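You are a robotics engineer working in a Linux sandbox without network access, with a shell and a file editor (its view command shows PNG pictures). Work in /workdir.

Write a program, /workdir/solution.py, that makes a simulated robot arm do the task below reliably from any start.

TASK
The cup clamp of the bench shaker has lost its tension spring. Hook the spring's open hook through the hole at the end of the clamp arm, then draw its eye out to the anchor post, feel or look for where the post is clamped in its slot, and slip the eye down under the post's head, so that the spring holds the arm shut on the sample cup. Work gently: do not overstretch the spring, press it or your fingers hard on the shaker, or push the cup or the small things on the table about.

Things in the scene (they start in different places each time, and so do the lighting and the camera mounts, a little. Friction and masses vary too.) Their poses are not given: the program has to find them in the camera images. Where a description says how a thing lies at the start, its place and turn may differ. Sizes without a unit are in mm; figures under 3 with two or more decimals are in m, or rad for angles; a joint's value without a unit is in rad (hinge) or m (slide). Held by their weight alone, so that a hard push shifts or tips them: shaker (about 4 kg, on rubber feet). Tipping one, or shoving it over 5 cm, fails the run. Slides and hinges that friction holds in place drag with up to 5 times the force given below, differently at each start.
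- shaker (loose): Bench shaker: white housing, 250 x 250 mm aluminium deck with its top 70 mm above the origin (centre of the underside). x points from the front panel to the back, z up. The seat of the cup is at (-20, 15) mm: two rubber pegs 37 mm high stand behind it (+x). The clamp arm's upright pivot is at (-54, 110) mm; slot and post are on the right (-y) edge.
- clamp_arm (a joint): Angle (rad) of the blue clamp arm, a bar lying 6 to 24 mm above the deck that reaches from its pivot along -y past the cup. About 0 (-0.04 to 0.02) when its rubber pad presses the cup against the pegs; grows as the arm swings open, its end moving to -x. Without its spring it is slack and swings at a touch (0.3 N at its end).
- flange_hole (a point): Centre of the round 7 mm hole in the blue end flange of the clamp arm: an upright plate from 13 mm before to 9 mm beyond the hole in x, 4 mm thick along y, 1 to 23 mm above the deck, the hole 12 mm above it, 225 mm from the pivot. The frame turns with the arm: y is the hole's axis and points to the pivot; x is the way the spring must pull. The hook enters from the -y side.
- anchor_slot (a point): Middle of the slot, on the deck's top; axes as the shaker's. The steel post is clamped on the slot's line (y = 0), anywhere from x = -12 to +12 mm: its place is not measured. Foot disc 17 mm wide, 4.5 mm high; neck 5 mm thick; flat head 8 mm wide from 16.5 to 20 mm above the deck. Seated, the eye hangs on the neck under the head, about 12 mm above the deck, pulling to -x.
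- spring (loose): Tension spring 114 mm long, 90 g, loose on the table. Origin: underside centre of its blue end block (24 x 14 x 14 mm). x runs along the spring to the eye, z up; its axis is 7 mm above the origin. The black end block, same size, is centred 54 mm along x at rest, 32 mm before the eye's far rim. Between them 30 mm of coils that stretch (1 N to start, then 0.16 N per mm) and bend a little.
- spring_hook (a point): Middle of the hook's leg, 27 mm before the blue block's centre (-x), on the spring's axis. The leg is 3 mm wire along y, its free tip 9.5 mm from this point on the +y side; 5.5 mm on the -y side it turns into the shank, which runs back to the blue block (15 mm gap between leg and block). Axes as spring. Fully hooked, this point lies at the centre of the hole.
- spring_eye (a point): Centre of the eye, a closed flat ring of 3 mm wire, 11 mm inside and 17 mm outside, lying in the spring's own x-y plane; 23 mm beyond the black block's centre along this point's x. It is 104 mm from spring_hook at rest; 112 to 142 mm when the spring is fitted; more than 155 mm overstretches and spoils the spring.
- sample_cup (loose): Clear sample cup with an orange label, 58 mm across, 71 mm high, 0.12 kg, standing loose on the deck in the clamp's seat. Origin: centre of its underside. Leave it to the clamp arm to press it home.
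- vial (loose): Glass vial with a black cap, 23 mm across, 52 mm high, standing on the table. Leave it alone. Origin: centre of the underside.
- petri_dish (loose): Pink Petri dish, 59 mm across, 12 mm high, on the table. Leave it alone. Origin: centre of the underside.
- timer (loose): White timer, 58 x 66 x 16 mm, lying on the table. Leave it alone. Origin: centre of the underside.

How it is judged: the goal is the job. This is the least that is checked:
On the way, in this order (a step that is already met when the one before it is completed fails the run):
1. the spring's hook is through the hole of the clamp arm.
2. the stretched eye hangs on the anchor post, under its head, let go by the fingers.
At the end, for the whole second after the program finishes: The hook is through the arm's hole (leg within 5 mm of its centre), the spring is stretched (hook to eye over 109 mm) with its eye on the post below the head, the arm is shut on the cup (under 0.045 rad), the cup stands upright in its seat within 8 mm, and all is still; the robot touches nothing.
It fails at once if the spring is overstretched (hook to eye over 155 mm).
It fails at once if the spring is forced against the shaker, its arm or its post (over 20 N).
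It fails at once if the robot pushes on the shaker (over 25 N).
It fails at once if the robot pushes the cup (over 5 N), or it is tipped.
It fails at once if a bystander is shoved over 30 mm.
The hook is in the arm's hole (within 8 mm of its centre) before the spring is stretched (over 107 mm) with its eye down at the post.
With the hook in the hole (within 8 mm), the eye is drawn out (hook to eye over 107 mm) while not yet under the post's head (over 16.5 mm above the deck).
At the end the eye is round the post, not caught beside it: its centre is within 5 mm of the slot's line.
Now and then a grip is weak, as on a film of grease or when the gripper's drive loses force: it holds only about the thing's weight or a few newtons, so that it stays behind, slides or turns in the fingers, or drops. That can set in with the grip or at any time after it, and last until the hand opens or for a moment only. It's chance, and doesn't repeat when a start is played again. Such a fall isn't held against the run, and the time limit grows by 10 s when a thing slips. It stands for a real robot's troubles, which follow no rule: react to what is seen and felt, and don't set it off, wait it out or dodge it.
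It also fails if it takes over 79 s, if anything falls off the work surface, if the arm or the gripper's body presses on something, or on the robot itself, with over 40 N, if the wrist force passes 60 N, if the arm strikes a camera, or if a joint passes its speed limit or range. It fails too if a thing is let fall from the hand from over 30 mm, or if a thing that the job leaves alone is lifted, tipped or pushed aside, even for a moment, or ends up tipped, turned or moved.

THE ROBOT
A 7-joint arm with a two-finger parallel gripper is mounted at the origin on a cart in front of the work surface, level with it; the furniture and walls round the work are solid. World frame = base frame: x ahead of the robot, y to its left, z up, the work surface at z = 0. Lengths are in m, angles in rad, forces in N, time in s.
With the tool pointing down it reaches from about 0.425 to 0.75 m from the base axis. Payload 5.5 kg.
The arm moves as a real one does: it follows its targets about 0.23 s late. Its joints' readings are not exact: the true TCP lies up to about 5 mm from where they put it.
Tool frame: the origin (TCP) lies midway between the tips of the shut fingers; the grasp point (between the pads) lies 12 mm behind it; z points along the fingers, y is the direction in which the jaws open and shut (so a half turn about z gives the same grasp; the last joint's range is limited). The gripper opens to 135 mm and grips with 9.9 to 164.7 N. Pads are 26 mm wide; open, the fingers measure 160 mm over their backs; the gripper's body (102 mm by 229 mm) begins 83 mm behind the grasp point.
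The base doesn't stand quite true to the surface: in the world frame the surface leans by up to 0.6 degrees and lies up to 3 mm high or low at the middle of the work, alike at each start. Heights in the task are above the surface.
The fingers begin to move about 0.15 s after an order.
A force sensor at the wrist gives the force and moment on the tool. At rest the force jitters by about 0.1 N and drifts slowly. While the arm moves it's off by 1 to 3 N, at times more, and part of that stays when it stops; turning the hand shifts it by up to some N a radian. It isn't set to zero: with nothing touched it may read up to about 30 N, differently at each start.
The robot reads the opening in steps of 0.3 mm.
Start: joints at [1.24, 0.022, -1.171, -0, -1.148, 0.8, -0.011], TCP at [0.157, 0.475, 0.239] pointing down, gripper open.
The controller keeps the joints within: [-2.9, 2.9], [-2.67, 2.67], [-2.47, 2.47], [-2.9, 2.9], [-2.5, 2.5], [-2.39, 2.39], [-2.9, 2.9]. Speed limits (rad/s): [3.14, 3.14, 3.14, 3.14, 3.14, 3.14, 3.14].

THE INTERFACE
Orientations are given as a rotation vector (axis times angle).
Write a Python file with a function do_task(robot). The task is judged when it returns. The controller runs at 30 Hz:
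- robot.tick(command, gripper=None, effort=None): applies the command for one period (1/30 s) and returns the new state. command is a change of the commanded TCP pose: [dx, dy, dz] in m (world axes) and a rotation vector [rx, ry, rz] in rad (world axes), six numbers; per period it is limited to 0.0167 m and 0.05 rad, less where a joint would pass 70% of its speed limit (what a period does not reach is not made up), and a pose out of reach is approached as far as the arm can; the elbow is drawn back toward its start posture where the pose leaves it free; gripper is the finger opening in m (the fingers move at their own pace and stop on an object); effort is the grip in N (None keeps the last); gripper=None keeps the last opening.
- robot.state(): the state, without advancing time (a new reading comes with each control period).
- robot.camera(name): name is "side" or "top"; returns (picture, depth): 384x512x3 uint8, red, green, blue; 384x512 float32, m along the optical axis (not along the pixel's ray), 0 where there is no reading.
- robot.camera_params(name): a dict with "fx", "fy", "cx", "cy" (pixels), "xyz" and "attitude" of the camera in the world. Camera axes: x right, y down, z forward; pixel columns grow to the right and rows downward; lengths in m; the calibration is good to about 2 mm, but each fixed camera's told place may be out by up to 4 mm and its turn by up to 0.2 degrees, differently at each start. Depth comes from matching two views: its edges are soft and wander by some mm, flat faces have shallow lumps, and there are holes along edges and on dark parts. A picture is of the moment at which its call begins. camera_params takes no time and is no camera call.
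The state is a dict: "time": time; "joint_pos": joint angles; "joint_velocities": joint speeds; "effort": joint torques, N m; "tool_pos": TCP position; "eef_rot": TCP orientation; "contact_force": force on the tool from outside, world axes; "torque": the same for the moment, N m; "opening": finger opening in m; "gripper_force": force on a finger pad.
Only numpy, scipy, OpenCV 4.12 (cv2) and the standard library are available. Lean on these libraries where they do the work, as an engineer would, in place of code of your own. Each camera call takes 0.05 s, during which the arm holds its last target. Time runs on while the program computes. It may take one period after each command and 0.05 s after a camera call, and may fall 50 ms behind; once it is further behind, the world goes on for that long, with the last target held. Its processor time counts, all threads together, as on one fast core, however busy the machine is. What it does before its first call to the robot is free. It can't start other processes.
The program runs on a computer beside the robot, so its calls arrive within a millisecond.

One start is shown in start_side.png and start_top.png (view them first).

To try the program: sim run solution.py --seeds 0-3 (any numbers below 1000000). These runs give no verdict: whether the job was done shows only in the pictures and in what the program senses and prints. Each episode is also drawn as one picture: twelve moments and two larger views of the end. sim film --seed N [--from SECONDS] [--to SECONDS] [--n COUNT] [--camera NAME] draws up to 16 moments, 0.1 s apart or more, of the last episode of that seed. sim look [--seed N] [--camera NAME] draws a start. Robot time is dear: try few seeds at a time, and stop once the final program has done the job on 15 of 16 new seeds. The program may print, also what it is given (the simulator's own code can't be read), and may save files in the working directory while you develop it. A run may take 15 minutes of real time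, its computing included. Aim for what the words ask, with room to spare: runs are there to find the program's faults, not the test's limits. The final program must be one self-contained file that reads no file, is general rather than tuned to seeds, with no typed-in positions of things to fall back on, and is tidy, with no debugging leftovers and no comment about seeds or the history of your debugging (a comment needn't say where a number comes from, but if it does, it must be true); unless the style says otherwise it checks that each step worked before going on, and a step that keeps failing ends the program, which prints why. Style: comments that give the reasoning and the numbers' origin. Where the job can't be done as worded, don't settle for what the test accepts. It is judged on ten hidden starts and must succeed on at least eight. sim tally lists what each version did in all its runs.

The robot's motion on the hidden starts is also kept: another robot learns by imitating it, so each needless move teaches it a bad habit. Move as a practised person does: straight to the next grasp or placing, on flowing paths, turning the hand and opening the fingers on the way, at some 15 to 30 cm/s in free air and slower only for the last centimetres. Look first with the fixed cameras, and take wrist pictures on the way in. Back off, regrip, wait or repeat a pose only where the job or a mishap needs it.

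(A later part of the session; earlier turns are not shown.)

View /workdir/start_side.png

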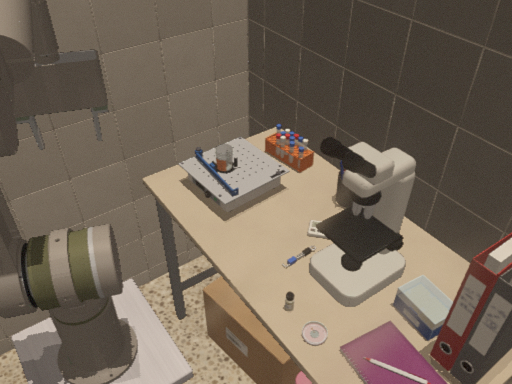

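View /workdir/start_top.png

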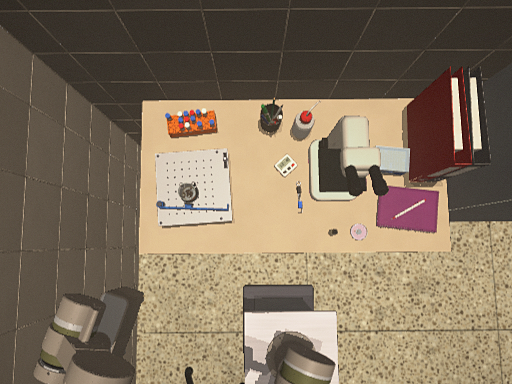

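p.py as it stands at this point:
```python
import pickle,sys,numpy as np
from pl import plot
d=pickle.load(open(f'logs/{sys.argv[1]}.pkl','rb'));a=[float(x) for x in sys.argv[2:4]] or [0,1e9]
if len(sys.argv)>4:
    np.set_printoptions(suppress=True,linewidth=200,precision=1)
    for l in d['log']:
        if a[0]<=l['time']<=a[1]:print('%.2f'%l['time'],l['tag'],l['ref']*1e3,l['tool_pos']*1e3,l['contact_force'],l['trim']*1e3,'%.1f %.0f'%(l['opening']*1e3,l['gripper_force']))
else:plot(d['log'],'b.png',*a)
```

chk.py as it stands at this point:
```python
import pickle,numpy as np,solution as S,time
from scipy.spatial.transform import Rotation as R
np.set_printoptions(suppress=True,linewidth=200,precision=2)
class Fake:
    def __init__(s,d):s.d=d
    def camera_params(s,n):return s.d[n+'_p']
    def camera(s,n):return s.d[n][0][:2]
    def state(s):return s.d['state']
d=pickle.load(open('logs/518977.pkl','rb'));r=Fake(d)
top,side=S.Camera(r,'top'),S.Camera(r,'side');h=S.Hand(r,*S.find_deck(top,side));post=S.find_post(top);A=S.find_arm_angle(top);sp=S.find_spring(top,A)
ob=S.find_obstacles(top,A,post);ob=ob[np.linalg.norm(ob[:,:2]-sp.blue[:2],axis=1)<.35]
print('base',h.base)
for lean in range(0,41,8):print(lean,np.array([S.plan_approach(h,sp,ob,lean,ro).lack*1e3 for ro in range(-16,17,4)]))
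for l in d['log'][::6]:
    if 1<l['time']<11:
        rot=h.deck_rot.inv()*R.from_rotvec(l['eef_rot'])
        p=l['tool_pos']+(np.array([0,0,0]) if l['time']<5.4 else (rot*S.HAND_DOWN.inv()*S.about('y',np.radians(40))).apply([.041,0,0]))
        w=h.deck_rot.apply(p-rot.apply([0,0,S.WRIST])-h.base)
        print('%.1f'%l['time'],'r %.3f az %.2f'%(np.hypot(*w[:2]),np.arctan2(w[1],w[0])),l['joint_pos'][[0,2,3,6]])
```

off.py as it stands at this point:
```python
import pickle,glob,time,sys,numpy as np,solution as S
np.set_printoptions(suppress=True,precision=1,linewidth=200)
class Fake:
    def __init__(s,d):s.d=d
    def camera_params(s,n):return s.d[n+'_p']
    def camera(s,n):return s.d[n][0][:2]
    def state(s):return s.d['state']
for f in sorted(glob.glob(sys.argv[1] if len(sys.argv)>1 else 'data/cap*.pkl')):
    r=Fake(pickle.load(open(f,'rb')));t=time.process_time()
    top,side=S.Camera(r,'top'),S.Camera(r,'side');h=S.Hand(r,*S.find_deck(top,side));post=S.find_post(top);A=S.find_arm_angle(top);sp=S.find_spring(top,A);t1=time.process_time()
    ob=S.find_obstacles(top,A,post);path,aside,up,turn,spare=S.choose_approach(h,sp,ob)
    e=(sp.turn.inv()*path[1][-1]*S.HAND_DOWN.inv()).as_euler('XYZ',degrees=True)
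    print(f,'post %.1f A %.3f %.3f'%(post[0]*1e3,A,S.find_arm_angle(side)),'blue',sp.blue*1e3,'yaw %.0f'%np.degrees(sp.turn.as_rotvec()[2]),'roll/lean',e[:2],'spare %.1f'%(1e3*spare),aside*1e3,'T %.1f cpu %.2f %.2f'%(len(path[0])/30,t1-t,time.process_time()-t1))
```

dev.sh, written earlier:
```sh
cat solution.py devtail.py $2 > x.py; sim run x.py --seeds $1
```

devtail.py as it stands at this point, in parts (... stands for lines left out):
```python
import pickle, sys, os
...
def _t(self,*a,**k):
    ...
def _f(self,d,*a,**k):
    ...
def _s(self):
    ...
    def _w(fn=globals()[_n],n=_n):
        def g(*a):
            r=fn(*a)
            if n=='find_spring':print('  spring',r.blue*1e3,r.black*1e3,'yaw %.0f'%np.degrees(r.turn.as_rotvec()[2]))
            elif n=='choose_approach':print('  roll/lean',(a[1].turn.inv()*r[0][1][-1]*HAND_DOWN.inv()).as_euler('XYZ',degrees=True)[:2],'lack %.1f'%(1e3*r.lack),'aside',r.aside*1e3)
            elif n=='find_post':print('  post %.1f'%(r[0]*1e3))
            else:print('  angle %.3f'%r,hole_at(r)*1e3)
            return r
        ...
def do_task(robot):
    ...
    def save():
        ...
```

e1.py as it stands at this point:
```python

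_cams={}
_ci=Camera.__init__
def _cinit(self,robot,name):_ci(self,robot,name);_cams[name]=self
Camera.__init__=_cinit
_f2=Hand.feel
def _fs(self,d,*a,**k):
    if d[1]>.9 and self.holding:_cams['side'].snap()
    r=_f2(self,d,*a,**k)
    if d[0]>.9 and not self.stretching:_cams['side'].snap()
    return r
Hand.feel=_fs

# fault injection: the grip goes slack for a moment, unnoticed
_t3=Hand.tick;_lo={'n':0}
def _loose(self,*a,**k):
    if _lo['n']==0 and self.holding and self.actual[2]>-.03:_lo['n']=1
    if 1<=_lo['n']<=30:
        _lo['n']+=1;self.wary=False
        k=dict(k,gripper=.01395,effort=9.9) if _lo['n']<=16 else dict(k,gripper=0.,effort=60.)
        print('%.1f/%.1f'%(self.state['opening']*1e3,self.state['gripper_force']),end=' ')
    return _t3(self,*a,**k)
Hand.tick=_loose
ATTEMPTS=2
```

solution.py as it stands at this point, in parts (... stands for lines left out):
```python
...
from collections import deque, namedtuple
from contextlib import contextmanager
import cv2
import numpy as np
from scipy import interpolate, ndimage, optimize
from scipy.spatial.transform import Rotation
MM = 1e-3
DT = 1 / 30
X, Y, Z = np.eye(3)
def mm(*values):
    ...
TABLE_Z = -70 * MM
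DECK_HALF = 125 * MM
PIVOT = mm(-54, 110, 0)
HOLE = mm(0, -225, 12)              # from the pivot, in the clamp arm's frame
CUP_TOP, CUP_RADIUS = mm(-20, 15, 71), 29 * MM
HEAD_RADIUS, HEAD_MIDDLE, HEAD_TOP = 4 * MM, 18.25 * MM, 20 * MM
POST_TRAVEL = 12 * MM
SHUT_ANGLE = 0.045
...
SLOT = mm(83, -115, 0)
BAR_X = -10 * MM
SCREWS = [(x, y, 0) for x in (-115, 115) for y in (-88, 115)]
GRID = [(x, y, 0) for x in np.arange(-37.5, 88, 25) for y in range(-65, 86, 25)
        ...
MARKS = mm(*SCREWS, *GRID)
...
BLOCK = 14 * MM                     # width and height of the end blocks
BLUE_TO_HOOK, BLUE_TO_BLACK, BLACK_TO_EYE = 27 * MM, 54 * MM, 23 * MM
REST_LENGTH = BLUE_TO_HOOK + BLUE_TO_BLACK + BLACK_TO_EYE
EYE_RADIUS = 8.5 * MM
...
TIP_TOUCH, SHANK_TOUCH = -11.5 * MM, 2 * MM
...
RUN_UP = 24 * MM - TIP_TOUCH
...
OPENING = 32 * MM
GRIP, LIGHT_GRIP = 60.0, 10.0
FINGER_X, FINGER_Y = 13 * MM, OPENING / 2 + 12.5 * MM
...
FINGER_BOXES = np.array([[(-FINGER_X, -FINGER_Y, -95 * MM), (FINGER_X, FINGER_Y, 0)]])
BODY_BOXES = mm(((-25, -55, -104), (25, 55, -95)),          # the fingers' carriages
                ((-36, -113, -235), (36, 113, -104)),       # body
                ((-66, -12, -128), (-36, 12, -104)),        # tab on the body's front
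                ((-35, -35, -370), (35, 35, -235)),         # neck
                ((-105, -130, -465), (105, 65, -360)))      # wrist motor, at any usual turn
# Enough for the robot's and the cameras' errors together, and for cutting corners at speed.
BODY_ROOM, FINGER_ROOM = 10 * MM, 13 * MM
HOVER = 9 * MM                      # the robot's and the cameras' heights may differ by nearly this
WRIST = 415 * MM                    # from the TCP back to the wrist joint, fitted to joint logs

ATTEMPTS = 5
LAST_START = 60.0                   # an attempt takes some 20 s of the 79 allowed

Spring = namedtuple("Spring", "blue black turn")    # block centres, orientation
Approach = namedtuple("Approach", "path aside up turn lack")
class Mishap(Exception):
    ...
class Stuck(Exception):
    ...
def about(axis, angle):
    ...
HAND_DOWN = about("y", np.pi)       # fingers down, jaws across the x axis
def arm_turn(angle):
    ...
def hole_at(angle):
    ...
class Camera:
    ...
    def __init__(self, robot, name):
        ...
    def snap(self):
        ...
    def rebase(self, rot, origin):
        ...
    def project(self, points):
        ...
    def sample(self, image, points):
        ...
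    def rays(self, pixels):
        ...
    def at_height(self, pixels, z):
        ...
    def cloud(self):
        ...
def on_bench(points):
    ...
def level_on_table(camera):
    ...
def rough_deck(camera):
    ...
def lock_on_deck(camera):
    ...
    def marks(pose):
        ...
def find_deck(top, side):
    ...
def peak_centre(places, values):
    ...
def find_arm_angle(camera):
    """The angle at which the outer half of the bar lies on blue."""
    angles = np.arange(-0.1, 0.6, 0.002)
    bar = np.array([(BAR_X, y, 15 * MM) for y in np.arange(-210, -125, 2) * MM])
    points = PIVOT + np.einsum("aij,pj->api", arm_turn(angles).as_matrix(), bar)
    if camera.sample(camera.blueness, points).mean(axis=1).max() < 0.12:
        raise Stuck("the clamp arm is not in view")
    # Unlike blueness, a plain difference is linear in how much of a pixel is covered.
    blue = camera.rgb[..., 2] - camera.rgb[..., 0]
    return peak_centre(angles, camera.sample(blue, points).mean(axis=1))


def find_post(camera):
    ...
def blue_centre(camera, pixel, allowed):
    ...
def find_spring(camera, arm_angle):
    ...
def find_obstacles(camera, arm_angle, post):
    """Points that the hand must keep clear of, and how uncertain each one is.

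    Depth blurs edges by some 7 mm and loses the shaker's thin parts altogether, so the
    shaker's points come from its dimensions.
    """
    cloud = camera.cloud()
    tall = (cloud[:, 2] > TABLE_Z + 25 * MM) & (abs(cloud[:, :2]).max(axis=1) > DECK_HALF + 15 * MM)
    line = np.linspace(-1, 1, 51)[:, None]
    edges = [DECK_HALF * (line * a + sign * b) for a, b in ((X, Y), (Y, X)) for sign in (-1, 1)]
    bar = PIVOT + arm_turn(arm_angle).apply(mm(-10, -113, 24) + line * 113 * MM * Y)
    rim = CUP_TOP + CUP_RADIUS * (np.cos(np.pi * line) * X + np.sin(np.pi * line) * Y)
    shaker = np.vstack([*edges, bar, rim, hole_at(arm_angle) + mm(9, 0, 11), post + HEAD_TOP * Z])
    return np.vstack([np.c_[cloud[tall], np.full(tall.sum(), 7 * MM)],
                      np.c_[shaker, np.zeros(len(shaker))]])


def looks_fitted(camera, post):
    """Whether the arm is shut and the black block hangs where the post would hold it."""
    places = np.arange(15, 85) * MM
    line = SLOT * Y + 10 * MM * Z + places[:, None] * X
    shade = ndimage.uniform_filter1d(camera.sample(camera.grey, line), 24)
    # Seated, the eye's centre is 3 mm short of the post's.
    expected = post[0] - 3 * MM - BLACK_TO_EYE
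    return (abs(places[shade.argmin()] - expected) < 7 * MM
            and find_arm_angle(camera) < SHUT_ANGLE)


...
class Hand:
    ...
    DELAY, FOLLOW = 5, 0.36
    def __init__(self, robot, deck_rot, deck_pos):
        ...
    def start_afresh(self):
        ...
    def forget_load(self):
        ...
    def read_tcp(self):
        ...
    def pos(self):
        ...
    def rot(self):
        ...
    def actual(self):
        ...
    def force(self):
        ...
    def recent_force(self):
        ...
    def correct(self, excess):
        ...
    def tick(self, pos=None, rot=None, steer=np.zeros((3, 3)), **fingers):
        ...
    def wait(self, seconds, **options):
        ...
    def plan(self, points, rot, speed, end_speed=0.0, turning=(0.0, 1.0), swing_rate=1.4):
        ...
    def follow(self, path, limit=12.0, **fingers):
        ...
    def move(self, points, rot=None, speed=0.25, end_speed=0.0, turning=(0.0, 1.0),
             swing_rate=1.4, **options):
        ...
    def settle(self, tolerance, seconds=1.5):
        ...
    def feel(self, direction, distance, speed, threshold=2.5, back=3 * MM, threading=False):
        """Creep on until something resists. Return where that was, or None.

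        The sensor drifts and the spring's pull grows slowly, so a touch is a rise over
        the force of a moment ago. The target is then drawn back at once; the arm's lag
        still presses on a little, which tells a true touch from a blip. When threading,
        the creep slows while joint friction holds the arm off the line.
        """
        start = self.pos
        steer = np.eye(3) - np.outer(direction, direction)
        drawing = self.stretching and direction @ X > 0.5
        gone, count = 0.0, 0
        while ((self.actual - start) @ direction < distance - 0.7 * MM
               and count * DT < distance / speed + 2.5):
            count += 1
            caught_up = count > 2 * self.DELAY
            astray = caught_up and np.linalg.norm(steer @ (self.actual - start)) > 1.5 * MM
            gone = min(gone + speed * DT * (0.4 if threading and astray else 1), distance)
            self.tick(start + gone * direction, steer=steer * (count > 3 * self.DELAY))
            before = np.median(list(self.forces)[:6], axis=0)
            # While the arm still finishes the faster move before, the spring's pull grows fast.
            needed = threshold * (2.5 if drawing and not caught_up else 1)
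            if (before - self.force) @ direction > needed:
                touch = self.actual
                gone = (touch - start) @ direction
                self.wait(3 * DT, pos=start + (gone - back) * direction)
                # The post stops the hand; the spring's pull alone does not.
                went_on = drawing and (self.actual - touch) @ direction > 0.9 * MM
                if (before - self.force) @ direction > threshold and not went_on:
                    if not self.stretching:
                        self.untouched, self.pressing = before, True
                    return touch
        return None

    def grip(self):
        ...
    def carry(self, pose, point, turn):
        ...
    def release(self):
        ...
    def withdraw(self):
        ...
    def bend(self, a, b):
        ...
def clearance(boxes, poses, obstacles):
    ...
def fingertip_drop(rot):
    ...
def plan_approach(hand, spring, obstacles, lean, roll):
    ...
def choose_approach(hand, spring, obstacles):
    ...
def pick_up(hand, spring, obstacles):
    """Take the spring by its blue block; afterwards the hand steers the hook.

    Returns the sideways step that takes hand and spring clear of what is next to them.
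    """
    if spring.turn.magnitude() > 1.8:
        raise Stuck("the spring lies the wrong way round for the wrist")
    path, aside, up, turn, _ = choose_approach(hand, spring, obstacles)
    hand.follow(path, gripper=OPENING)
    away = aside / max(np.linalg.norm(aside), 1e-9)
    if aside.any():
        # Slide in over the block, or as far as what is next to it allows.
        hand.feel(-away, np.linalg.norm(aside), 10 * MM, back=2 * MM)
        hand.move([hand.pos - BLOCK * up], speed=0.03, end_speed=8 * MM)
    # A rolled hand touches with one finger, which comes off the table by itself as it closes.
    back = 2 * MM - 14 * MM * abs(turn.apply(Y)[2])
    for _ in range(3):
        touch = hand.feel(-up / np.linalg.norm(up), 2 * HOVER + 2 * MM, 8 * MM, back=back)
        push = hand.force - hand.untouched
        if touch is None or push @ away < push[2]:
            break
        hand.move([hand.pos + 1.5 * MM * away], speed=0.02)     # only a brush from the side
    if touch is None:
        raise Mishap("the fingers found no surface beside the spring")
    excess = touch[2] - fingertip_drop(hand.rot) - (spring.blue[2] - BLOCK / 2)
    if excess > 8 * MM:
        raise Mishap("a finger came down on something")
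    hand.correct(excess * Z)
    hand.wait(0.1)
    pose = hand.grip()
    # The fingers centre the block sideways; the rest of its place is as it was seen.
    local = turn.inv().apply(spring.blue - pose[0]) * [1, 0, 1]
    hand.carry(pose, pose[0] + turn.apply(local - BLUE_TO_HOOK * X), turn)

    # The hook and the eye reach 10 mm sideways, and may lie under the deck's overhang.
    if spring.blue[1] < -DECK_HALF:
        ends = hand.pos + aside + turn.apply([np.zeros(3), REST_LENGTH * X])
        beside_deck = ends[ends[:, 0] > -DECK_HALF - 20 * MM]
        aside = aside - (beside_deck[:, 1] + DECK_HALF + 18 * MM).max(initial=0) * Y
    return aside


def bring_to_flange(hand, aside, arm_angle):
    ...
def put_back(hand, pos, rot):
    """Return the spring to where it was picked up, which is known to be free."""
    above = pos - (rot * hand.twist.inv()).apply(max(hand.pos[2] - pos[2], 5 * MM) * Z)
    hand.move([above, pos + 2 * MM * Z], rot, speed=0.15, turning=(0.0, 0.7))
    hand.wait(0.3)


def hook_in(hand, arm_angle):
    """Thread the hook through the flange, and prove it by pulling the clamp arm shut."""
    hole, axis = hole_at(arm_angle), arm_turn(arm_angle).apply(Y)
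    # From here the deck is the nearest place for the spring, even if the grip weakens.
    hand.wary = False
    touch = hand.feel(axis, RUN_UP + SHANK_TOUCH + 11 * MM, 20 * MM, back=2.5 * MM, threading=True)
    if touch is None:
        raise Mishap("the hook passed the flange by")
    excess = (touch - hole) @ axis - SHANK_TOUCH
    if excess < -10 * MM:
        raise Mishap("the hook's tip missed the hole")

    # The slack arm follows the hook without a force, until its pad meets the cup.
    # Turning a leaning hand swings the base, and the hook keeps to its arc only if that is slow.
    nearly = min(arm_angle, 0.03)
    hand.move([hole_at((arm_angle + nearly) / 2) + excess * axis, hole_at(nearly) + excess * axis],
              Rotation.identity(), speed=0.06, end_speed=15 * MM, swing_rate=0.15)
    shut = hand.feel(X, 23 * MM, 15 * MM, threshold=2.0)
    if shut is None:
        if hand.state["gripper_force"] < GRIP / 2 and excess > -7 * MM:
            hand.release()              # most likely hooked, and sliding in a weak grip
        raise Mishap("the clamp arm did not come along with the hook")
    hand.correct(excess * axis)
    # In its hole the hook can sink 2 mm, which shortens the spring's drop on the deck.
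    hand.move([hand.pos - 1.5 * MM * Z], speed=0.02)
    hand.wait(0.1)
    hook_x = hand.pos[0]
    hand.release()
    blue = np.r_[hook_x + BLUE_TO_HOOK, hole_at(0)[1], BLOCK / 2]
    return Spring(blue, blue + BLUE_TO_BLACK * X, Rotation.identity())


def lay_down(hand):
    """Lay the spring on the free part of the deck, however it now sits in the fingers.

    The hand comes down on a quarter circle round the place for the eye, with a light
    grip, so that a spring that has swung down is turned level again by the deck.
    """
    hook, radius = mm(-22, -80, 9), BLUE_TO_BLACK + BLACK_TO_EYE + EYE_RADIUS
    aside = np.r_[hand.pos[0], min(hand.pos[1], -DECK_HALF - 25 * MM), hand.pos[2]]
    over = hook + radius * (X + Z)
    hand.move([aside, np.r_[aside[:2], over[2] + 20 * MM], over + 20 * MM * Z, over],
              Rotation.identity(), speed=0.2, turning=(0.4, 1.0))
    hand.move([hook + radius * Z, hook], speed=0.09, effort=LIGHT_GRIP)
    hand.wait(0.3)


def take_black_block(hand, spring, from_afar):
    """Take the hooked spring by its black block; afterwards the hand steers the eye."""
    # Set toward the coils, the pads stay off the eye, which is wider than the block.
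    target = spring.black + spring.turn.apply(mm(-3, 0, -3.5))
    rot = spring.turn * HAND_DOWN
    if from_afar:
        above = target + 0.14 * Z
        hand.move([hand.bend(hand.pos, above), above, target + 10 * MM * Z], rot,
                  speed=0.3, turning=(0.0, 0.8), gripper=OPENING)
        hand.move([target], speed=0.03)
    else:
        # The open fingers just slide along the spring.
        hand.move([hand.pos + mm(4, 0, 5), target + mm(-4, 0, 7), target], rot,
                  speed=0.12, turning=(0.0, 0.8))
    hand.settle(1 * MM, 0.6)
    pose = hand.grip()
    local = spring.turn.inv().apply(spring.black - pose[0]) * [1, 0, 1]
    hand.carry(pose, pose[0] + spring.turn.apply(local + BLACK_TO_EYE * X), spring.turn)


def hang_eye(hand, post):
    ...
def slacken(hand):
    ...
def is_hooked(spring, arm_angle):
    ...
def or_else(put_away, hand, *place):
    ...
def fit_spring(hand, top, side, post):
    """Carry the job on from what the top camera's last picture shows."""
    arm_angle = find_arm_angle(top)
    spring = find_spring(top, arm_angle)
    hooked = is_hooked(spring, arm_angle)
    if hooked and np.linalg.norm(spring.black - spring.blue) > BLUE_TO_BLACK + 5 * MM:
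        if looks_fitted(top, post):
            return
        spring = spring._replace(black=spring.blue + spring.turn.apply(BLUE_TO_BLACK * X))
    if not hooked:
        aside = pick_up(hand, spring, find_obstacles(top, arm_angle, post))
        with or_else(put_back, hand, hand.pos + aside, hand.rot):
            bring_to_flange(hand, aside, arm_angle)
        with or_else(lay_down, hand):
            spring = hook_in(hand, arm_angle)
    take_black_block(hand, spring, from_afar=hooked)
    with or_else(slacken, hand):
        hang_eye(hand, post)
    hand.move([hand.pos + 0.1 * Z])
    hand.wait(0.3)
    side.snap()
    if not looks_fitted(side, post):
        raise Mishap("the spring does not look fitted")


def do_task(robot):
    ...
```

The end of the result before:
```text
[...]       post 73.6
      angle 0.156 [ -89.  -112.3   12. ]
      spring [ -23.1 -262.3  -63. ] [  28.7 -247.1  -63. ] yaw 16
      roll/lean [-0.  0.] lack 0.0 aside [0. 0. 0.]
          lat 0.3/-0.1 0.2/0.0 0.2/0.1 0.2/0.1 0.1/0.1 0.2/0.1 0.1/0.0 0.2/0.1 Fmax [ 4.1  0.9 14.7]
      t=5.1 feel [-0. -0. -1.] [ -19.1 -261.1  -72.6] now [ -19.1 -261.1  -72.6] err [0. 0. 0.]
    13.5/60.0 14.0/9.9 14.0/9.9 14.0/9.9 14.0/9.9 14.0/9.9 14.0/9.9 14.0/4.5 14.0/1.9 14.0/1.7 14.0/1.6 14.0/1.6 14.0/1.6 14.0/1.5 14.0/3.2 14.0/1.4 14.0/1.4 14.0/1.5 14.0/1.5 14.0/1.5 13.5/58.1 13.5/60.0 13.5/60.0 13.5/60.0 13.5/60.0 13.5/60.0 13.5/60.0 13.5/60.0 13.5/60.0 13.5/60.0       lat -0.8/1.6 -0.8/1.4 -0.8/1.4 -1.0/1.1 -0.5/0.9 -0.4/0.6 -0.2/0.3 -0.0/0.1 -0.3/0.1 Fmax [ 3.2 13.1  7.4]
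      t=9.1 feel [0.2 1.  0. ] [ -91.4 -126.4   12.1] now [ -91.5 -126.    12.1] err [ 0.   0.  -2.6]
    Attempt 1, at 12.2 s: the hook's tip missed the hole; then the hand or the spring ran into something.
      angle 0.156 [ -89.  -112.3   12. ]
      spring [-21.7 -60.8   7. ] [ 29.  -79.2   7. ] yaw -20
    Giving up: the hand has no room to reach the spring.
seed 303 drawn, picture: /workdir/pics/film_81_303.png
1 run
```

```bash
cd /workdir && cp logs/678666.pkl loose1.pkl; sim film --seed 303 --from 6.2 --to 13.7 --n 16; python3 - <<'E'
import cv2,numpy as np,glob
im=cv2.imread(sorted(glob.glob('pics/part_*_303.png'))[-1]);T=[]
for k in range(16):
    r,c=divmod(k,4);T.append(cv2.resize(im[r*225+60:r*225+150,c*300+85:c*300+175],(330,330),interpolation=cv2.INTER_CUBIC))
cv2.imwrite('z.png',np.vstack([np.hstack(T[i:i+4]) for i in (0,4,8,12)]))
E
python3 p.py 678666 7.0 12.2 t | awk 'NR%3==0'; python3 - <<'E'
import pickle,numpy as np
np.set_printoptions(suppress=True,precision=3)
for l in pickle.load(open('/workdir/loose1.pkl','rb'))['log'][::4]:
    if 5<l['time']<9:print('%.2f'%l['time'],l['torque'])
E
```

View /workdir/z.png

```text
picture: /workdir/pics/part_2_303.png
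7.12 _loose [ -94.3 -146.    12. ] [ -95.2 -155.6   16.3] [-4.5  3.8  1.6] [-0.1 -0.   0. ] 13.5 60
7.22 _loose [ -94. -144.   12.] [ -94.8 -150.3   15.3] [-4.4  4.   2.2] [-0.1 -0.   0. ] 13.5 60
7.33 _loose [ -93.7 -142.1   12. ] [ -94.7 -147.    14.2] [-4.9  3.1  3.2] [-0.1 -0.   0. ] 13.5 60
7.42 _loose [ -94.6 -148.    12. ] [ -94.9 -144.7   13.6] [-6.2  1.4  8. ] [-0.1 -0.   0. ] 13.5 60
7.53 _loose [ -94.2 -145.3   12. ] [ -94.8 -143.8   13.4] [-6.4  2.2  9. ] [-0.1 -0.   0. ] 13.5 60
7.62 _loose [ -94.1 -144.5   12. ] [ -94.8 -143.8   13.4] [-6.6  1.9  8.1] [-0.1 -0.   0. ] 13.5 60
7.72 _loose [ -93.9 -143.7   12. ] [ -94.8 -143.8   13.4] [-6.6  2.2  8.1] [-0.1 -0.  -0. ] 13.5 60
7.83 _loose [ -93.8 -142.9   12. ] [ -94.8 -143.8   13.4] [-6.3  1.9  8.4] [-0.  -0.  -0.1] 13.5 60
7.92 _loose [ -93.7 -142.1   12. ] [ -94.8 -143.4   13.3] [-7.4  1.4  9.2] [ 0.  -0.1 -0.2] 13.5 60
8.03 _loose [ -93.6 -141.3   12. ] [ -94.8 -142.8   13.1] [-7.3  1.5  8.6] [ 0.  -0.1 -0.2] 13.5 60
8.12 _loose [ -93.3 -139.7   12. ] [ -94.3 -141.8   13.1] [-7.2  1.   9.1] [ 0.1 -0.1 -0.2] 13.5 60
8.22 _loose [ -93.  -137.8   12. ] [ -93.9 -140.7   12.9] [-7.   1.3  8. ] [ 0.1 -0.1 -0.3] 13.5 60
8.32 _loose [ -92.7 -135.8   12. ] [ -93.8 -139.3   12.8] [-6.1  1.6  6.4] [ 0.1 -0.1 -0.3] 13.5 60
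8.43 _loose [ -92.4 -133.8   12. ] [ -93.4 -137.5   12.6] [-5.8  1.1  6.8] [ 0.1 -0.1 -0.3] 13.5 60
8.53 _loose [ -92.1 -131.8   12. ] [ -92.9 -135.5   12.4] [-5.4  1.2  6.2] [ 0.1 -0.1 -0.4] 13.5 60
8.62 _loose [ -91.8 -129.9   12. ] [ -92.5 -133.4   12.3] [-6.   2.3  5.3] [ 0.2 -0.1 -0.4] 13.5 60
8.72 _loose [ -91.5 -127.9   12. ] [ -92.  -131.5   12.1] [-5.2  2.4  4.8] [ 0.2 -0.1 -0.4] 13.5 60
8.82 _loose [ -91.1 -125.9   12. ] [ -91.7 -129.5   12.1] [-4.8  2.   4.1] [ 0.2 -0.1 -0.4] 13.5 60
8.93 _loose [ -90.8 -123.9   12. ] [ -91.4 -127.5   12.1] [-5.1  2.5  3.6] [ 0.2 -0.1 -0.4] 13.5 60
9.03 _loose [ -91.6 -128.9   12. ] [ -91.5 -126.1   12.1] [-2.1 -7.3  5.8] [ 0.2 -0.1 -0.4] 13.5 60
9.12 _loose [ -91.6 -129.5   12. ] [ -91.5 -126.    12. ] [-2.4 -6.7  5.8] [ 0.2  0.2 -0.4] 13.5 60
9.22 _loose [ -91.6 -134.1   12.9] [ -91.5 -126.    12. ] [-2.5 -6.7  5.7] [ 0.4  0.3 -0.4] 13.5 60
9.32 _loose [ -91.6 -141.5   18.9] [ -91.2 -126.5   12.1] [-5.4  3.   4.8] [ 0.2 -0.7 -0.4] 13.5 60
9.43 _loose [ -91.6 -147.1   32.2] [ -88.9 -129.5   14.8] [-3.6  4.3  0.9] [ 0.2 -0.1 -0.4] 13.5 60
9.53 _loose [ -91.6 -149.7   51. ] [ -89.6 -136.2   20.1] [-4.4  4.2  1.1] [ 0.2 -0.1 -0.4] 13.5 60
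9.62 _loose [ -91.2 -149.8   70.7] [ -93.3 -143.6   29.9] [-5.5  2.9  0.5] [ 0.2 -0.1 -0.4] 13.5 60
9.72 _loose [ -84.9 -147.    89. ] [ -92.2 -146.5   47. ] [-5.   3.2  1.5] [ 0.2 -0.1 -0.4] 13.5 60
9.82 _loose [ -71.6 -141.   102.1] [ -89.2 -146.8   66.2] [-4.8  3.3 -0.9] [ 0.2 -0.1 -0.4] 13.5 60
9.93 _loose [ -55.  -133.5  109.5] [ -82.5 -144.4   85.6] [-5.5  2.   3. ] [ 0.2 -0.1 -0.4] 13.5 60
10.03 _loose [ -37.6 -125.6  113.1] [ -73.7 -140.9   98.9] [-6.2  3.   2.2] [ 0.2 -0.1 -0.4] 13.5 60
10.12 _loose [ -20.2 -117.8  114.4] [ -59.2 -134.5  108. ] [-5.5  3.8  2.7] [ 0.2 -0.1 -0.4] 13.5 60
10.22 _loose [  -2.9 -110.   114.4] [ -43.3 -127.4  113.6] [-4.6  4.   1.5] [ 0.2 -0.1 -0.4] 13.5 60
10.32 _loose [  14.4 -102.2  113.7] [ -26.6 -120.   116.6] [-3.4  3.2  1.9] [ 0.2 -0.1 -0.4] 13.5 60
10.43 _loose [ 31.8 -94.3 111.9] [  -9.5 -112.3  117.8] [-4.6  4.1  2.7] [ 0.2 -0.1 -0.4] 13.5 60
10.53 _loose [ 47.4 -87.3 108.6] [   7.7 -104.6  117.7] [-3.3  3.1  1.3] [ 0.2 -0.1 -0.4] 13.5 60
10.62 _loose [ 58.2 -82.4 103.6] [ 24.5 -97.  116.2] [-3.8  4.4  1. ] [ 0.2 -0.1 -0.4] 13.5 60
10.72 _loose [ 63.  -80.2  97.7] [ 39.1 -90.4 113.1] [-3.   2.9  1.8] [ 0.2 -0.1 -0.4] 13.5 60
10.82 _loose [ 63.5 -80.   94.5] [ 49.7 -85.7 108.4] [-3.2  3.1  1.8] [ 0.2 -0.1 -0.4] 13.5 60
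10.93 _loose [ 60.1 -80.   94.5] [ 56.4 -82.6 103. ] [-2.   3.8  1.1] [ 0.2 -0.1 -0.4] 14.0 10
11.03 _loose [ 52.2 -80.   94.1] [ 58.7 -81.6  99.1] [-3.6  4.1  0.2] [ 0.2 -0.1 -0.4] 14.0 10
11.12 _loose [ 43.3 -80.   93.1] [ 58.1 -81.9  98. ] [-2.1  5.1  2.9] [ 0.2 -0.1 -0.4] 14.0 10
11.22 _loose [ 34.5 -80.   91.5] [ 54.  -82.1  94.1] [-3.1  3.9  1.3] [ 0.2 -0.1 -0.4] 14.0 10
11.32 _loose [ 25.9 -80.   89.1] [ 46.  -81.5  92.4] [-4.1  3.3  0.9] [ 0.2 -0.1 -0.4] 14.0 10
11.43 _loose [ 17.6 -80.   85.8] [ 37.3 -80.7  91.2] [-3.4  3.8  2.6] [ 0.2 -0.1 -0.4] 14.0 10
11.53 _loose [  9.8 -80.   81.5] [ 28.7 -80.1  89.1] [-4.4  4.2  2. ] [ 0.2 -0.1 -0.4] 14.0 10
11.62 _loose [  2.7 -80.   76.2] [ 20.3 -79.7  86.1] [-4.2  2.6  1.9] [ 0.2 -0.1 -0.4] 14.0 10
11.72 _loose [ -3.6 -80.   69.9] [ 12.2 -79.5  82.5] [-6.   2.7  8.6] [ 0.2 -0.1 -0.4] 14.0 10
11.82 _loose [ -9.  -80.   62.7] [  4.7 -79.6  77.8] [-8.6  3.2 11.9] [ 0.2 -0.1 -0.4] 14.0 10
11.93 _loose [ -1.9 -79.7  77.5] [ -2.1 -79.7  71.9] [-9.8  2.7 11.1] [ 0.2 -0.1 -0.4] 14.0 10
12.03 _loose [ -1.9 -79.7  77.5] [ -5.8 -79.7  68.5] [-6.9  3.2  5.4] [ 0.2 -0.1 -0.4] 14.0 10
12.12 _loose [ -1.9 -79.7  77.5] [ -5.  -79.2  69.5] [-6.5  1.8  3.4] [ 0.2 -0.1 -0.4] 14.0 10
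5.11 [-0.199  1.008  0.105]
5.24 [-0.211  0.993  0.103]
5.38 [-0.206  0.999  0.125]
5.51 [-0.725 -0.114  0.137]
5.64 [-0.599 -0.145  0.125]
5.78 [-0.59  -0.138  0.136]
5.91 [ 0.096 -0.045  0.131]
6.04 [0.001 0.003 0.132]
6.17 [-0.056 -0.058  0.137]
6.31 [ 0.022 -0.017  0.137]
6.44 [0.073 0.008 0.137]
6.58 [ 0.059 -0.042  0.127]
6.71 [ 0.044 -0.009  0.11 ]
6.84 [ 0.026 -0.026  0.089]
6.97 [0.061 0.037 0.083]
7.16 [ 0.084 -0.014  0.094]
7.29 [-0.031  0.021  0.1  ]
7.42 [-0.715  0.547  0.044]
7.56 [-0.575  0.629  0.058]
7.69 [-0.535  0.612  0.065]
7.83 [-0.535  0.618  0.059]
7.96 [-0.91   0.872  0.048]
8.09 [-0.727  0.725  0.042]
8.22 [-0.69   0.624  0.049]
8.36 [-0.59   0.441  0.051]
8.49 [-0.563  0.382  0.056]
8.62 [-0.482  0.243  0.059]
8.76 [-0.405  0.1    0.057]
8.89 [-0.369  0.043  0.053]
```

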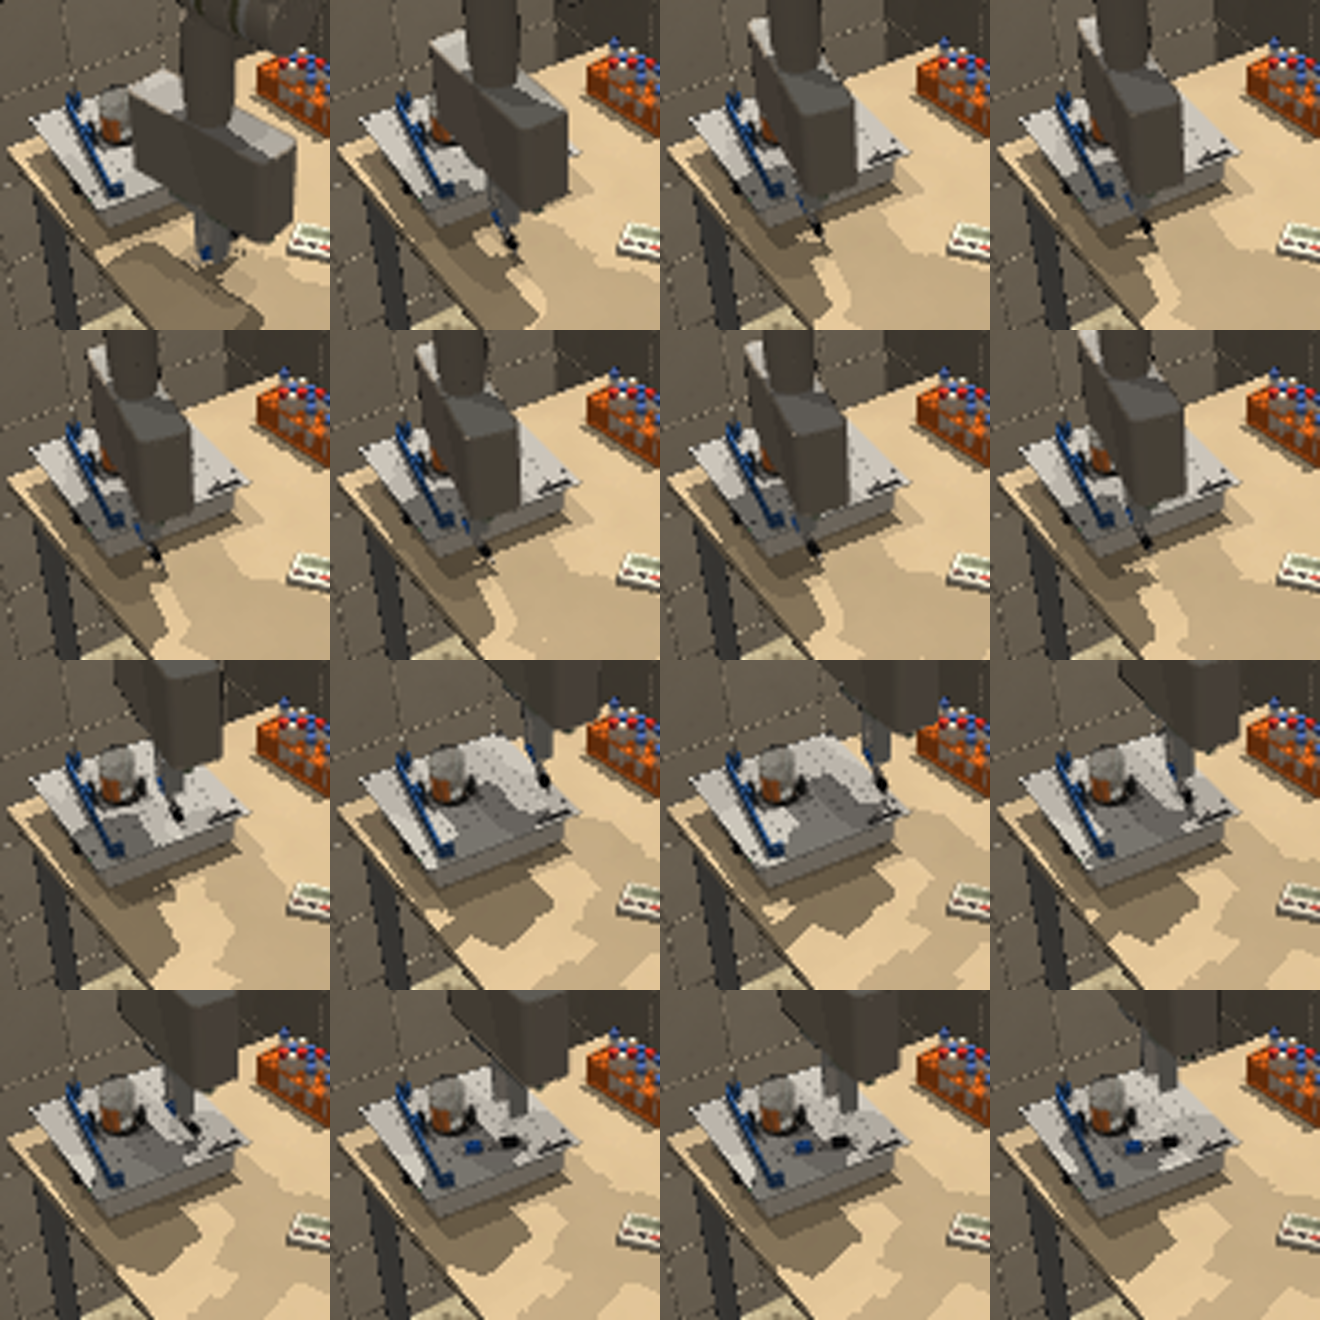

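```bash
cd /workdir && cat > chk.py <<'E'
import pickle,numpy as np,solution as S,time
np.set_printoptions(suppress=True,linewidth=200,precision=2)
class Fake:
    k=0
    def __init__(s,d):s.d=d
    def camera_params(s,n):return s.d[n+'_p']
    def camera(s,n):return s.d[n][s.k][:2]
    def state(s):return s.d['state']
d=pickle.load(open('loose1.pkl','rb'));r=Fake(d)
top,side=S.Camera(r,'top'),S.Camera(r,'side');h=S.Hand(r,*S.find_deck(top,side));post=S.find_post(top)
r.k=1;top.snap();A=S.find_arm_angle(top);sp=S.find_spring(top,A)
print('deck',h.deck_pos)
for sp in (sp,S.Spring(S.mm(-115,-158,-63),None,S.about('z',.2))):
  ob=S.find_obstacles(top,A,post);ob=ob[np.linalg.norm(ob[:,:2]-sp.blue[:2],axis=1)<.35]
  w=h.deck_rot.apply(ob[:,:3])+h.deck_pos
  print(np.histogram(w[ob[:,3]>0,0],np.arange(0,.9,.05))[0])
  for o in (ob,ob[w[:,0]>.3]):
    for lean in (0,16):print(lean,np.array([S.plan_approach(h,sp,o,lean,ro).lack*1e3 for ro in range(-16,17,4)]))
E
OMP_NUM_THREADS=1 python3 chk.py
```

```text
deck [0.5  0.35 0.08]
[   0    0    1 1953 2956 1566    0    0    0    0    0    0    0    0    0  376  270]
0 [inf inf inf inf inf inf inf inf inf]
16 [inf inf inf inf inf inf inf inf inf]
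0 [1.27 0.   0.   0.   0.   0.   0.   0.   0.  ]
16 [8.77 0.68 0.   0.   0.   0.   0.   0.   0.  ]
[   0  224  166 2277 2948 1561    0    0    6    0   25   49    0    0    0    0    0]
0 [ inf  inf  inf  inf 9.   3.84 0.   0.   0.  ]
16 [ inf  inf  inf  inf 7.73 1.23 0.   0.   0.  ]
0 [ inf  inf  inf  inf 9.   3.84 0.   0.   0.  ]
16 [13.3  13.02  8.4   1.48  0.    0.    0.    0.    0.  ]
```

```bash
cd /workdir && python3 - <<'E'
s=open('solution.py').read()
def rep(a,b):
    global s
    assert s.count(a)==1,a
    s=s.replace(a,b)
rep("HOVER = 9 * MM                      # the robot's and the cameras' heights may differ by nearly this",
    "HOVER = 11.5 * MM                   # the robot's and the cameras' heights differed by up to 9 mm")
rep("    if excess > 8 * MM:\n","    if excess > HOVER:\n")
rep("2 * HOVER + 2 * MM, 8 * MM","2 * HOVER, 8 * MM")
rep('''    cloud = camera.cloud()
    tall =''','''    cloud = camera.cloud()
    # The parked robot shows in the picture too, up to 0.3 m ahead of its base.
    cloud = cloud[camera.frame_rot.apply(cloud)[:, 0] + camera.frame_pos[0] > 0.32]
    tall =''')
rep('''    """The angle at which the outer half of the bar lies on blue."""''','''    """The angle at which the outer half of the bar lies on blue, or None if it is hidden."""''')
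rep('''        raise Stuck("the clamp arm is not in view")
    # Unlike''','''        return None
    # Unlike''')
rep('''    return (abs(places[shade.argmin()] - expected) < 7 * MM
            and find_arm_angle(camera) < SHUT_ANGLE)''','''    angle = find_arm_angle(camera)
    return (abs(places[shade.argmin()] - expected) < 7 * MM
            and angle is not None and angle < SHUT_ANGLE)''')
rep('''    arm_angle = find_arm_angle(top)
    spring =''','''    arm_angle = find_arm_angle(top)
    if arm_angle is None:
        raise Stuck("the clamp arm is not in view")
    spring =''')
rep("def hook_in(hand, arm_angle):","def hook_in(hand, side, arm_angle):")
rep("hook_in(hand, arm_angle)\n","hook_in(hand, side, arm_angle)\n")
rep('''    if shut is None:
        if hand.state["gripper_force"] < GRIP / 2 and excess > -7 * MM:
            hand.release()              # most likely hooked, and sliding in a weak grip
        raise Mishap("the clamp arm did not come along with the hook")
''','''    # A spring that has swung down in a weak grip rubs on the deck's edge, which feels much
    # the same, so the arm must be seen to have moved. Where the picture cannot tell, the
    # first touch must not have come earlier than the robot's error explains.
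    side.snap()
    angle = find_arm_angle(side) if arm_angle > 0.08 else None
    if (excess < -6 * MM) if angle is None else (angle > 0.06):
        raise Mishap("the clamp arm did not come along with the hook")
    if shut is None:
        if hand.state["gripper_force"] < GRIP / 2:
            hand.release()              # hooked, and sliding in a weak grip
        raise Mishap("the clamp arm was not felt to meet the cup")
''')
old=s[s.index("    The hand comes down on a quarter circle"):s.index("def take_black_block")]
rep(old,'''    The hand comes down with a light grip, so that a spring that has swung down is
    turned level again by the deck. Its arc is a third wider than the spring's own swing:
    the eye is dragged along, as it would jam if it were pushed.
    """
    hook, length = mm(-40, -80, 0), BLUE_TO_BLACK + BLACK_TO_EYE + EYE_RADIUS
    slopes = np.linspace(np.pi / 2, np.arcsin(9 * MM / length), 8)[:, None]
    arc = hook + length * (4 / 3 * (1 - np.cos(slopes)) * X + np.sin(slopes) * Z)
    over = arc[0] + 28 * MM * Z         # a hanging eye clears the flange and the post
    aside = np.r_[hand.pos[0], min(hand.pos[1], -DECK_HALF - 25 * MM), hand.pos[2]]
    hand.move([aside, np.r_[aside[:2], over[2]], over + 15 * MM * X, arc[0] + 15 * MM * X],
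              Rotation.identity(), speed=0.2, turning=(0.4, 1.0))
    hand.move(arc, speed=0.07, effort=LIGHT_GRIP)
    hand.wait(0.3)


''')
rep('''    if not hooked:
        aside''','''    if not hooked:
        hand.correct(-hand.error * [1, 1, 0])       # the flange will be felt for anew
        aside''')
open('solution.py','w').write(s)
s=open('devtail.py').read()
s=s.replace("else:print('  angle %.3f'%r,hole_at(r)*1e3)","else:print('  angle',a[0].name,r if r is None else round(r,3))")
open('devtail.py','w').write(s)
E
awk 'length>100{print FNR": "length}' solution.py
OMP_NUM_THREADS=1 python3 off.py 'logs/*.pkl' | cut -c1-16,65- 
sed -i "s/^        print('%.1f\/%.1f'.*$//" loose.py; (cat loose.py; echo "ATTEMPTS=2") > e1.py; sh dev.sh 303 e1.py; sh dev.sh 306,44
```

```text
logs/041890.pkl . ] yaw -43 roll/lean [ -0. -16.] spare 0.0 [0. 0. 0.] T 4.0 cpu 0.20 0.06
logs/047817.pkl . ] yaw 17 roll/lean [0. 0.] spare 0.0 [0. 0. 0.] T 3.2 cpu 0.19 0.05
logs/051302.pkl . ] yaw -34 roll/lean [0. 0.] spare 0.0 [0. 0. 0.] T 3.8 cpu 0.18 0.04
logs/056322.pkl . ] yaw -17 roll/lean [  0. -24.] spare 0.0 [0. 0. 0.] T 3.5 cpu 0.18 0.07
logs/065482.pkl . ] yaw -25 roll/lean [4. 0.] spare 6.9 [ -6.6 -14.    0. ] T 3.3 cpu 0.18 0.14
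logs/107283.pkl . ] yaw 5 roll/lean [-0. -8.] spare 0.0 [0. 0. 0.] T 3.2 cpu 0.18 0.05
logs/147450.pkl . ] yaw 19 roll/lean [-8.  0.] spare 4.0 [0. 0. 0.] T 3.3 cpu 0.18 0.20
logs/189675.pkl . ] yaw 15 roll/lean [0. 0.] spare 0.0 [0. 0. 0.] T 3.1 cpu 0.18 0.05
logs/280154.pkl . ] yaw -12 roll/lean [0. 0.] spare 0.0 [0. 0. 0.] T 3.3 cpu 0.17 0.04
logs/281466.pkl . ] yaw 3 roll/lean [  0. -24.] spare 0.0 [0. 0. 0.] T 3.6 cpu 0.18 0.07
logs/436526.pkl . ] yaw 48 roll/lean [-4.  0.] spare 6.3 [0. 0. 0.] T 3.1 cpu 0.16 0.20
logs/438509.pkl . ] yaw -0 roll/lean [ -0. -16.] spare 0.0 [0. 0. 0.] T 3.4 cpu 0.19 0.05
logs/471293.pkl . ] yaw -9 roll/lean [ 0. -8.] spare 0.0 [-0.4 -2.4  0. ] T 3.3 cpu 0.17 0.04
logs/518977.pkl . ] yaw 36 roll/lean [0. 0.] spare 5.0 [0. 0. 0.] T 3.0 cpu 0.18 0.12
logs/573169.pkl . ] yaw -20 roll/lean [  8. -24.] spare 1.9 [ -4.4 -12.2   0. ] T 3.6 cpu 0.18 0.22
logs/665440.pkl . ] yaw -15 roll/lean [ 0. -8.] spare 0.0 [0. 0. 0.] T 3.5 cpu 0.18 0.05
logs/678666.pkl . ] yaw 16 roll/lean [0. 0.] spare 0.0 [0. 0. 0.] T 3.0 cpu 0.17 0.04
logs/747702.pkl . ] yaw 9 roll/lean [  0. -16.] spare 0.0 [0. 0. 0.] T 3.3 cpu 0.18 0.06
logs/766587.pkl . ] yaw 6 roll/lean [4. 0.] spare 0.0 [  1.2 -10.8   0. ] T 3.1 cpu 0.17 0.05
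logs/791691.pkl . ] yaw 18 roll/lean [-0.  0.] spare 0.0 [0. 0. 0.] T 3.1 cpu 0.17 0.04
logs/858811.pkl . ] yaw -1 roll/lean [  0. -24.] spare 0.0 [ 0.2 11.9  0. ] T 3.6 cpu 0.17 0.08
logs/917719.pkl . ] yaw 10 roll/lean [-0.  0.] spare 0.0 [0. 0. 0.] T 3.1 cpu 0.17 0.04
logs/941680.pkl . ] yaw 14 roll/lean [  4. -16.] spare 8.3 [  3.8 -15.7   0. ] T 3.2 cpu 0.16 0.17
logs/942517.pkl . ] yaw 17 roll/lean [-4.  0.] spare 6.1 [0. 0. 0.] T 3.2 cpu 0.17 0.19
logs/946238.pkl . ] yaw 18 roll/lean [-0.  0.] spare 0.0 [0. 0. 0.] T 3.1 cpu 0.18 0.04
logs/970951.pkl . ] yaw -30 roll/lean [ -0. -24.] spare 0.0 [0. 0. 0.] T 3.7 cpu 0.19 0.08
logs/994901.pkl . ] yaw -20 roll/lean [ -0. -16.] spare 0.0 [0. 0. 0.] T 3.5 cpu 0.16 0.05
seed 303: ran (39.08 s, 0.1 s of it while the program computed)
  peaks (forces smoothed over 0.04 s; joint_speed as a share of its limit): {'wrist_N': 13.46, 'joint_speed': 0.32}
  printed:
      log 678666
      post 73.6
      angle top 0.156
      spring [ -23.1 -262.3  -63. ] [  28.7 -247.1  -63. ] yaw 16
      roll/lean [0. 0.] lack 0.0 aside [0. 0. 0.]
          lat 0.3/-0.1 0.2/0.1 0.2/0.1 0.2/0.1 0.1/0.1 0.2/0.1 0.1/0.1 0.2/0.1 0.1/0.0 0.1/0.0 Fmax [ 3.7  0.7 14. ]
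      t=5.4 feel [-0. -0. -1.] [ -19.2 -261.1  -72.6] now [ -19.1 -261.1  -72.6] err [0. 0. 0.]
          lat -0.6/1.9 -0.8/1.4 -0.8/1.4 -1.0/1.2 -0.8/1.1 -0.5/0.8 -0.2/0.3 0.2/0.0 -0.3/-0.1 Fmax [2.9 7.1 8.8]
      t=9.3 feel [0.2 1.  0. ] [ -91.2 -126.5   12. ] now [ -92.  -125.9   11.9] err [ 0.   0.  -2.6]
    Attempt 1, at 11.7 s: the hook's tip missed the hole; then the hand or the spring ran into something.
      angle top 0.156
      spring [  33.5 -107.6    7. ] [ 82.9 -85.8   7. ] yaw 24
      roll/lean [-4.  0.] lack 0.0 aside [-4.   9.2  0. ]
          lat 0.5/2.0 0.5/0.6 0.5/-0.1 0.5/-0.5 Fmax [0.9 0.7 1.2]
      t=19.9 feel [ 0.4 -0.9 -0. ] None now [  36.7 -103.6   26.7] err [ 0.   0.  -2.6]
          lat 0.4/0.2 0.7/0.3 0.4/0.2 0.2/0.1 0.1/0.1 0.1/0.1 0.1/0.0 Fmax [2.1 0.7 9.6]
      t=22.4 feel [ 0.  -0.1 -1. ] [  37.2 -105.8    2.7] now [  37.3 -105.8    2.7] err [ 0.   0.  -2.6]
          lat 0.9/3.0 -0.6/-0.4 -1.3/-2.4 0.8/-0.8 1.0/0.0 0.4/0.3 0.2/0.4 0.0/0.4 0.0/0.4 -0.0/0.3 -0.0/0.3 -1.0/0.1 Fmax [1.  9.  3.2]
      t=27.0 feel [0.2 1.  0. ] [ -88.6 -108.1   12.2] now [ -89.5 -107.8   12. ] err [ 0.   0.  -1.9]
          lat 0.2/0.2 0.4/0.2 0.4/0.2 0.2/0.1 Fmax [4.2 1.4 1.3]
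      t=28.9 feel [1. 0. 0.] [ -50.9 -112.5   12.1] now [ -50.3 -112.5   12.1] err [ 0.   0.  -1.9]
      angle side -0.015
          lat -0.1/-0.0 -0.3/-0.0 0.8/0.5 2.0/0.2 Fmax [6.4 2.3 2.1]
      t=32.8 feel [1. 0. 0.] [  59.9 -113.2   18.8] now [  60.3 -113.    18.4] err [ 0.3  2.1 -1.9]
          lat -0.1/0.7 -0.6/0.6 -0.4/0.7 -0.4/0.6 Fmax [0.8 0.8 0.8]
      t=36.3 feel [-0. -0. -1.] None now [  72.1 -114.3   13.1] err [ 0.3  2.1 -1.9]
      angle side -0.017
    The spring is fitted.
seed 303 drawn, picture: /workdir/pics/film_82_303.png
1 run
seed 306: ran (20.54 s, 0.11 s of it while the program computed)
  peaks (forces smoothed over 0.04 s; joint_speed as a share of its limit): {'wrist_N': 12.52, 'joint_speed': 0.29}
  printed:
      log 047817
      post 92.0
      angle top 0.175
      spring [  82.5 -253.1  -63. ] [ 134.1 -237.2  -63. ] yaw 17
      roll/lean [0. 0.] lack 0.0 aside [0. 0. 0.]
          lat 0.3/0.2 0.3/0.2 0.3/0.3 Fmax [ 2.7  1.  10.8]
      t=4.2 feel [-0. -0. -1.] [  86.5 -251.7  -61.2] now [  86.6 -251.7  -61.2] err [0. 0. 0.]
          lat 0.4/2.2 -1.4/2.2 -0.7/1.0 -1.0/-1.1 0.3/-1.0 0.7/-0.1 0.2/0.3 0.1/0.4 0.3/0.4 0.4/0.3 0.3/0.3 -0.5/0.2 Fmax [1.2 7.9 2.2]
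      t=8.9 feel [0.2 1.  0. ] [ -92.7 -109.7   12.3] now [ -93.3 -109.5   12.2] err [0.  0.  8.8]
          lat -0.5/0.3 -0.7/0.3 -0.8/0.3 -0.2/0.1 Fmax [4.2 1.9 1.6]
      t=10.8 feel [1. 0. 0.] [ -49.8 -115.1   12.1] now [ -49.  -115.1   12.1] err [0.  0.  8.8]
      angle side -0.019
          lat -0.4/1.6 -0.0/-1.1 0.7/-0.9 Fmax [8.  4.6 2.1]
      t=14.9 feel [1. 0. 0.] [  78.6 -114.3   17.5] now [  78.9 -114.2   17.3] err [-0.  -0.   8.8]
          lat 0.0/0.1 0.6/0.3 0.1/0.1 0.1/0.1 0.1/0.1 Fmax [0.8 0.7 1.4]
      t=17.7 feel [-0. -0. -1.] None now [  91.2 -114.9   13.2] err [-0.  -0.   8.8]
      angle side -0.032
    The spring is fitted.
seed 44: ran (22.29 s, 0.06 s of it while the program computed)
  peaks (forces smoothed over 0.04 s; joint_speed as a share of its limit): {'wrist_N': 11.7, 'joint_speed': 0.42}
  printed:
      log 056322
      post 92.3
      angle top 0.1
      spring [-113.1 -244.8  -63. ] [ -61.6 -260.8  -63. ] yaw -17
      roll/lean [ -0. -24.] lack 0.0 aside [0. 0. 0.]
          lat -0.1/0.0 0.1/0.2 0.2/0.4 0.2/0.5 0.1/0.6 0.1/0.7 0.1/0.8 0.1/0.9 Fmax [5.  1.  9.4]
      t=5.6 feel [-0. -0. -1.] [-103.5 -246.9  -65.6] now [-103.3 -246.9  -65.8] err [0. 0. 0.]
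          lat -1.2/0.4 -0.3/0.4 -0.1/0.4 0.1/0.4 0.1/0.4 0.1/0.4 0.1/0.4 0.1/0.4 0.1/0.3 0.1/0.3 0.0/0.2 Fmax [1.  5.7 1.2]
      t=9.7 feel [0.1 1.  0. ] [ -75.8 -108.    12.2] now [ -75.8 -107.8   12.1] err [ 0.   0.  -0.9]
          lat -0.2/-0.0 -0.1/0.1 0.1/0.4 0.4/0.7 0.3/0.3 Fmax [3.6 1.3 1.9]
      t=11.6 feel [1. 0. 0.] [ -45.9 -110.6   12.4] now [ -45.6 -110.7   12.3] err [ 0.   0.  -0.9]
      angle side -0.036
          lat -0.7/1.3 -0.7/1.2 -0.6/0.4 Fmax [8.2 1.4 4.9]
      t=15.8 feel [1. 0. 0.] [  80.3 -115.6   18.9] now [  80.7 -115.6   18.6] err [ 0.4  3.9 -0.9]
          lat -0.1/0.1 -0.2/0.1 -0.1/0.0 -0.0/0.0 -0.0/0.1 Fmax [0.9 0.8 1.4]
      t=19.5 feel [-0. -0. -1.] None now [  92.9 -115.    13.1] err [ 0.4  3.9 -0.9]
      angle side -0.028
    The spring is fitted.
seed 44 drawn, picture: /workdir/pics/film_84_44.png
seed 306 drawn, picture: /workdir/pics/film_84_306.png
2 run
```

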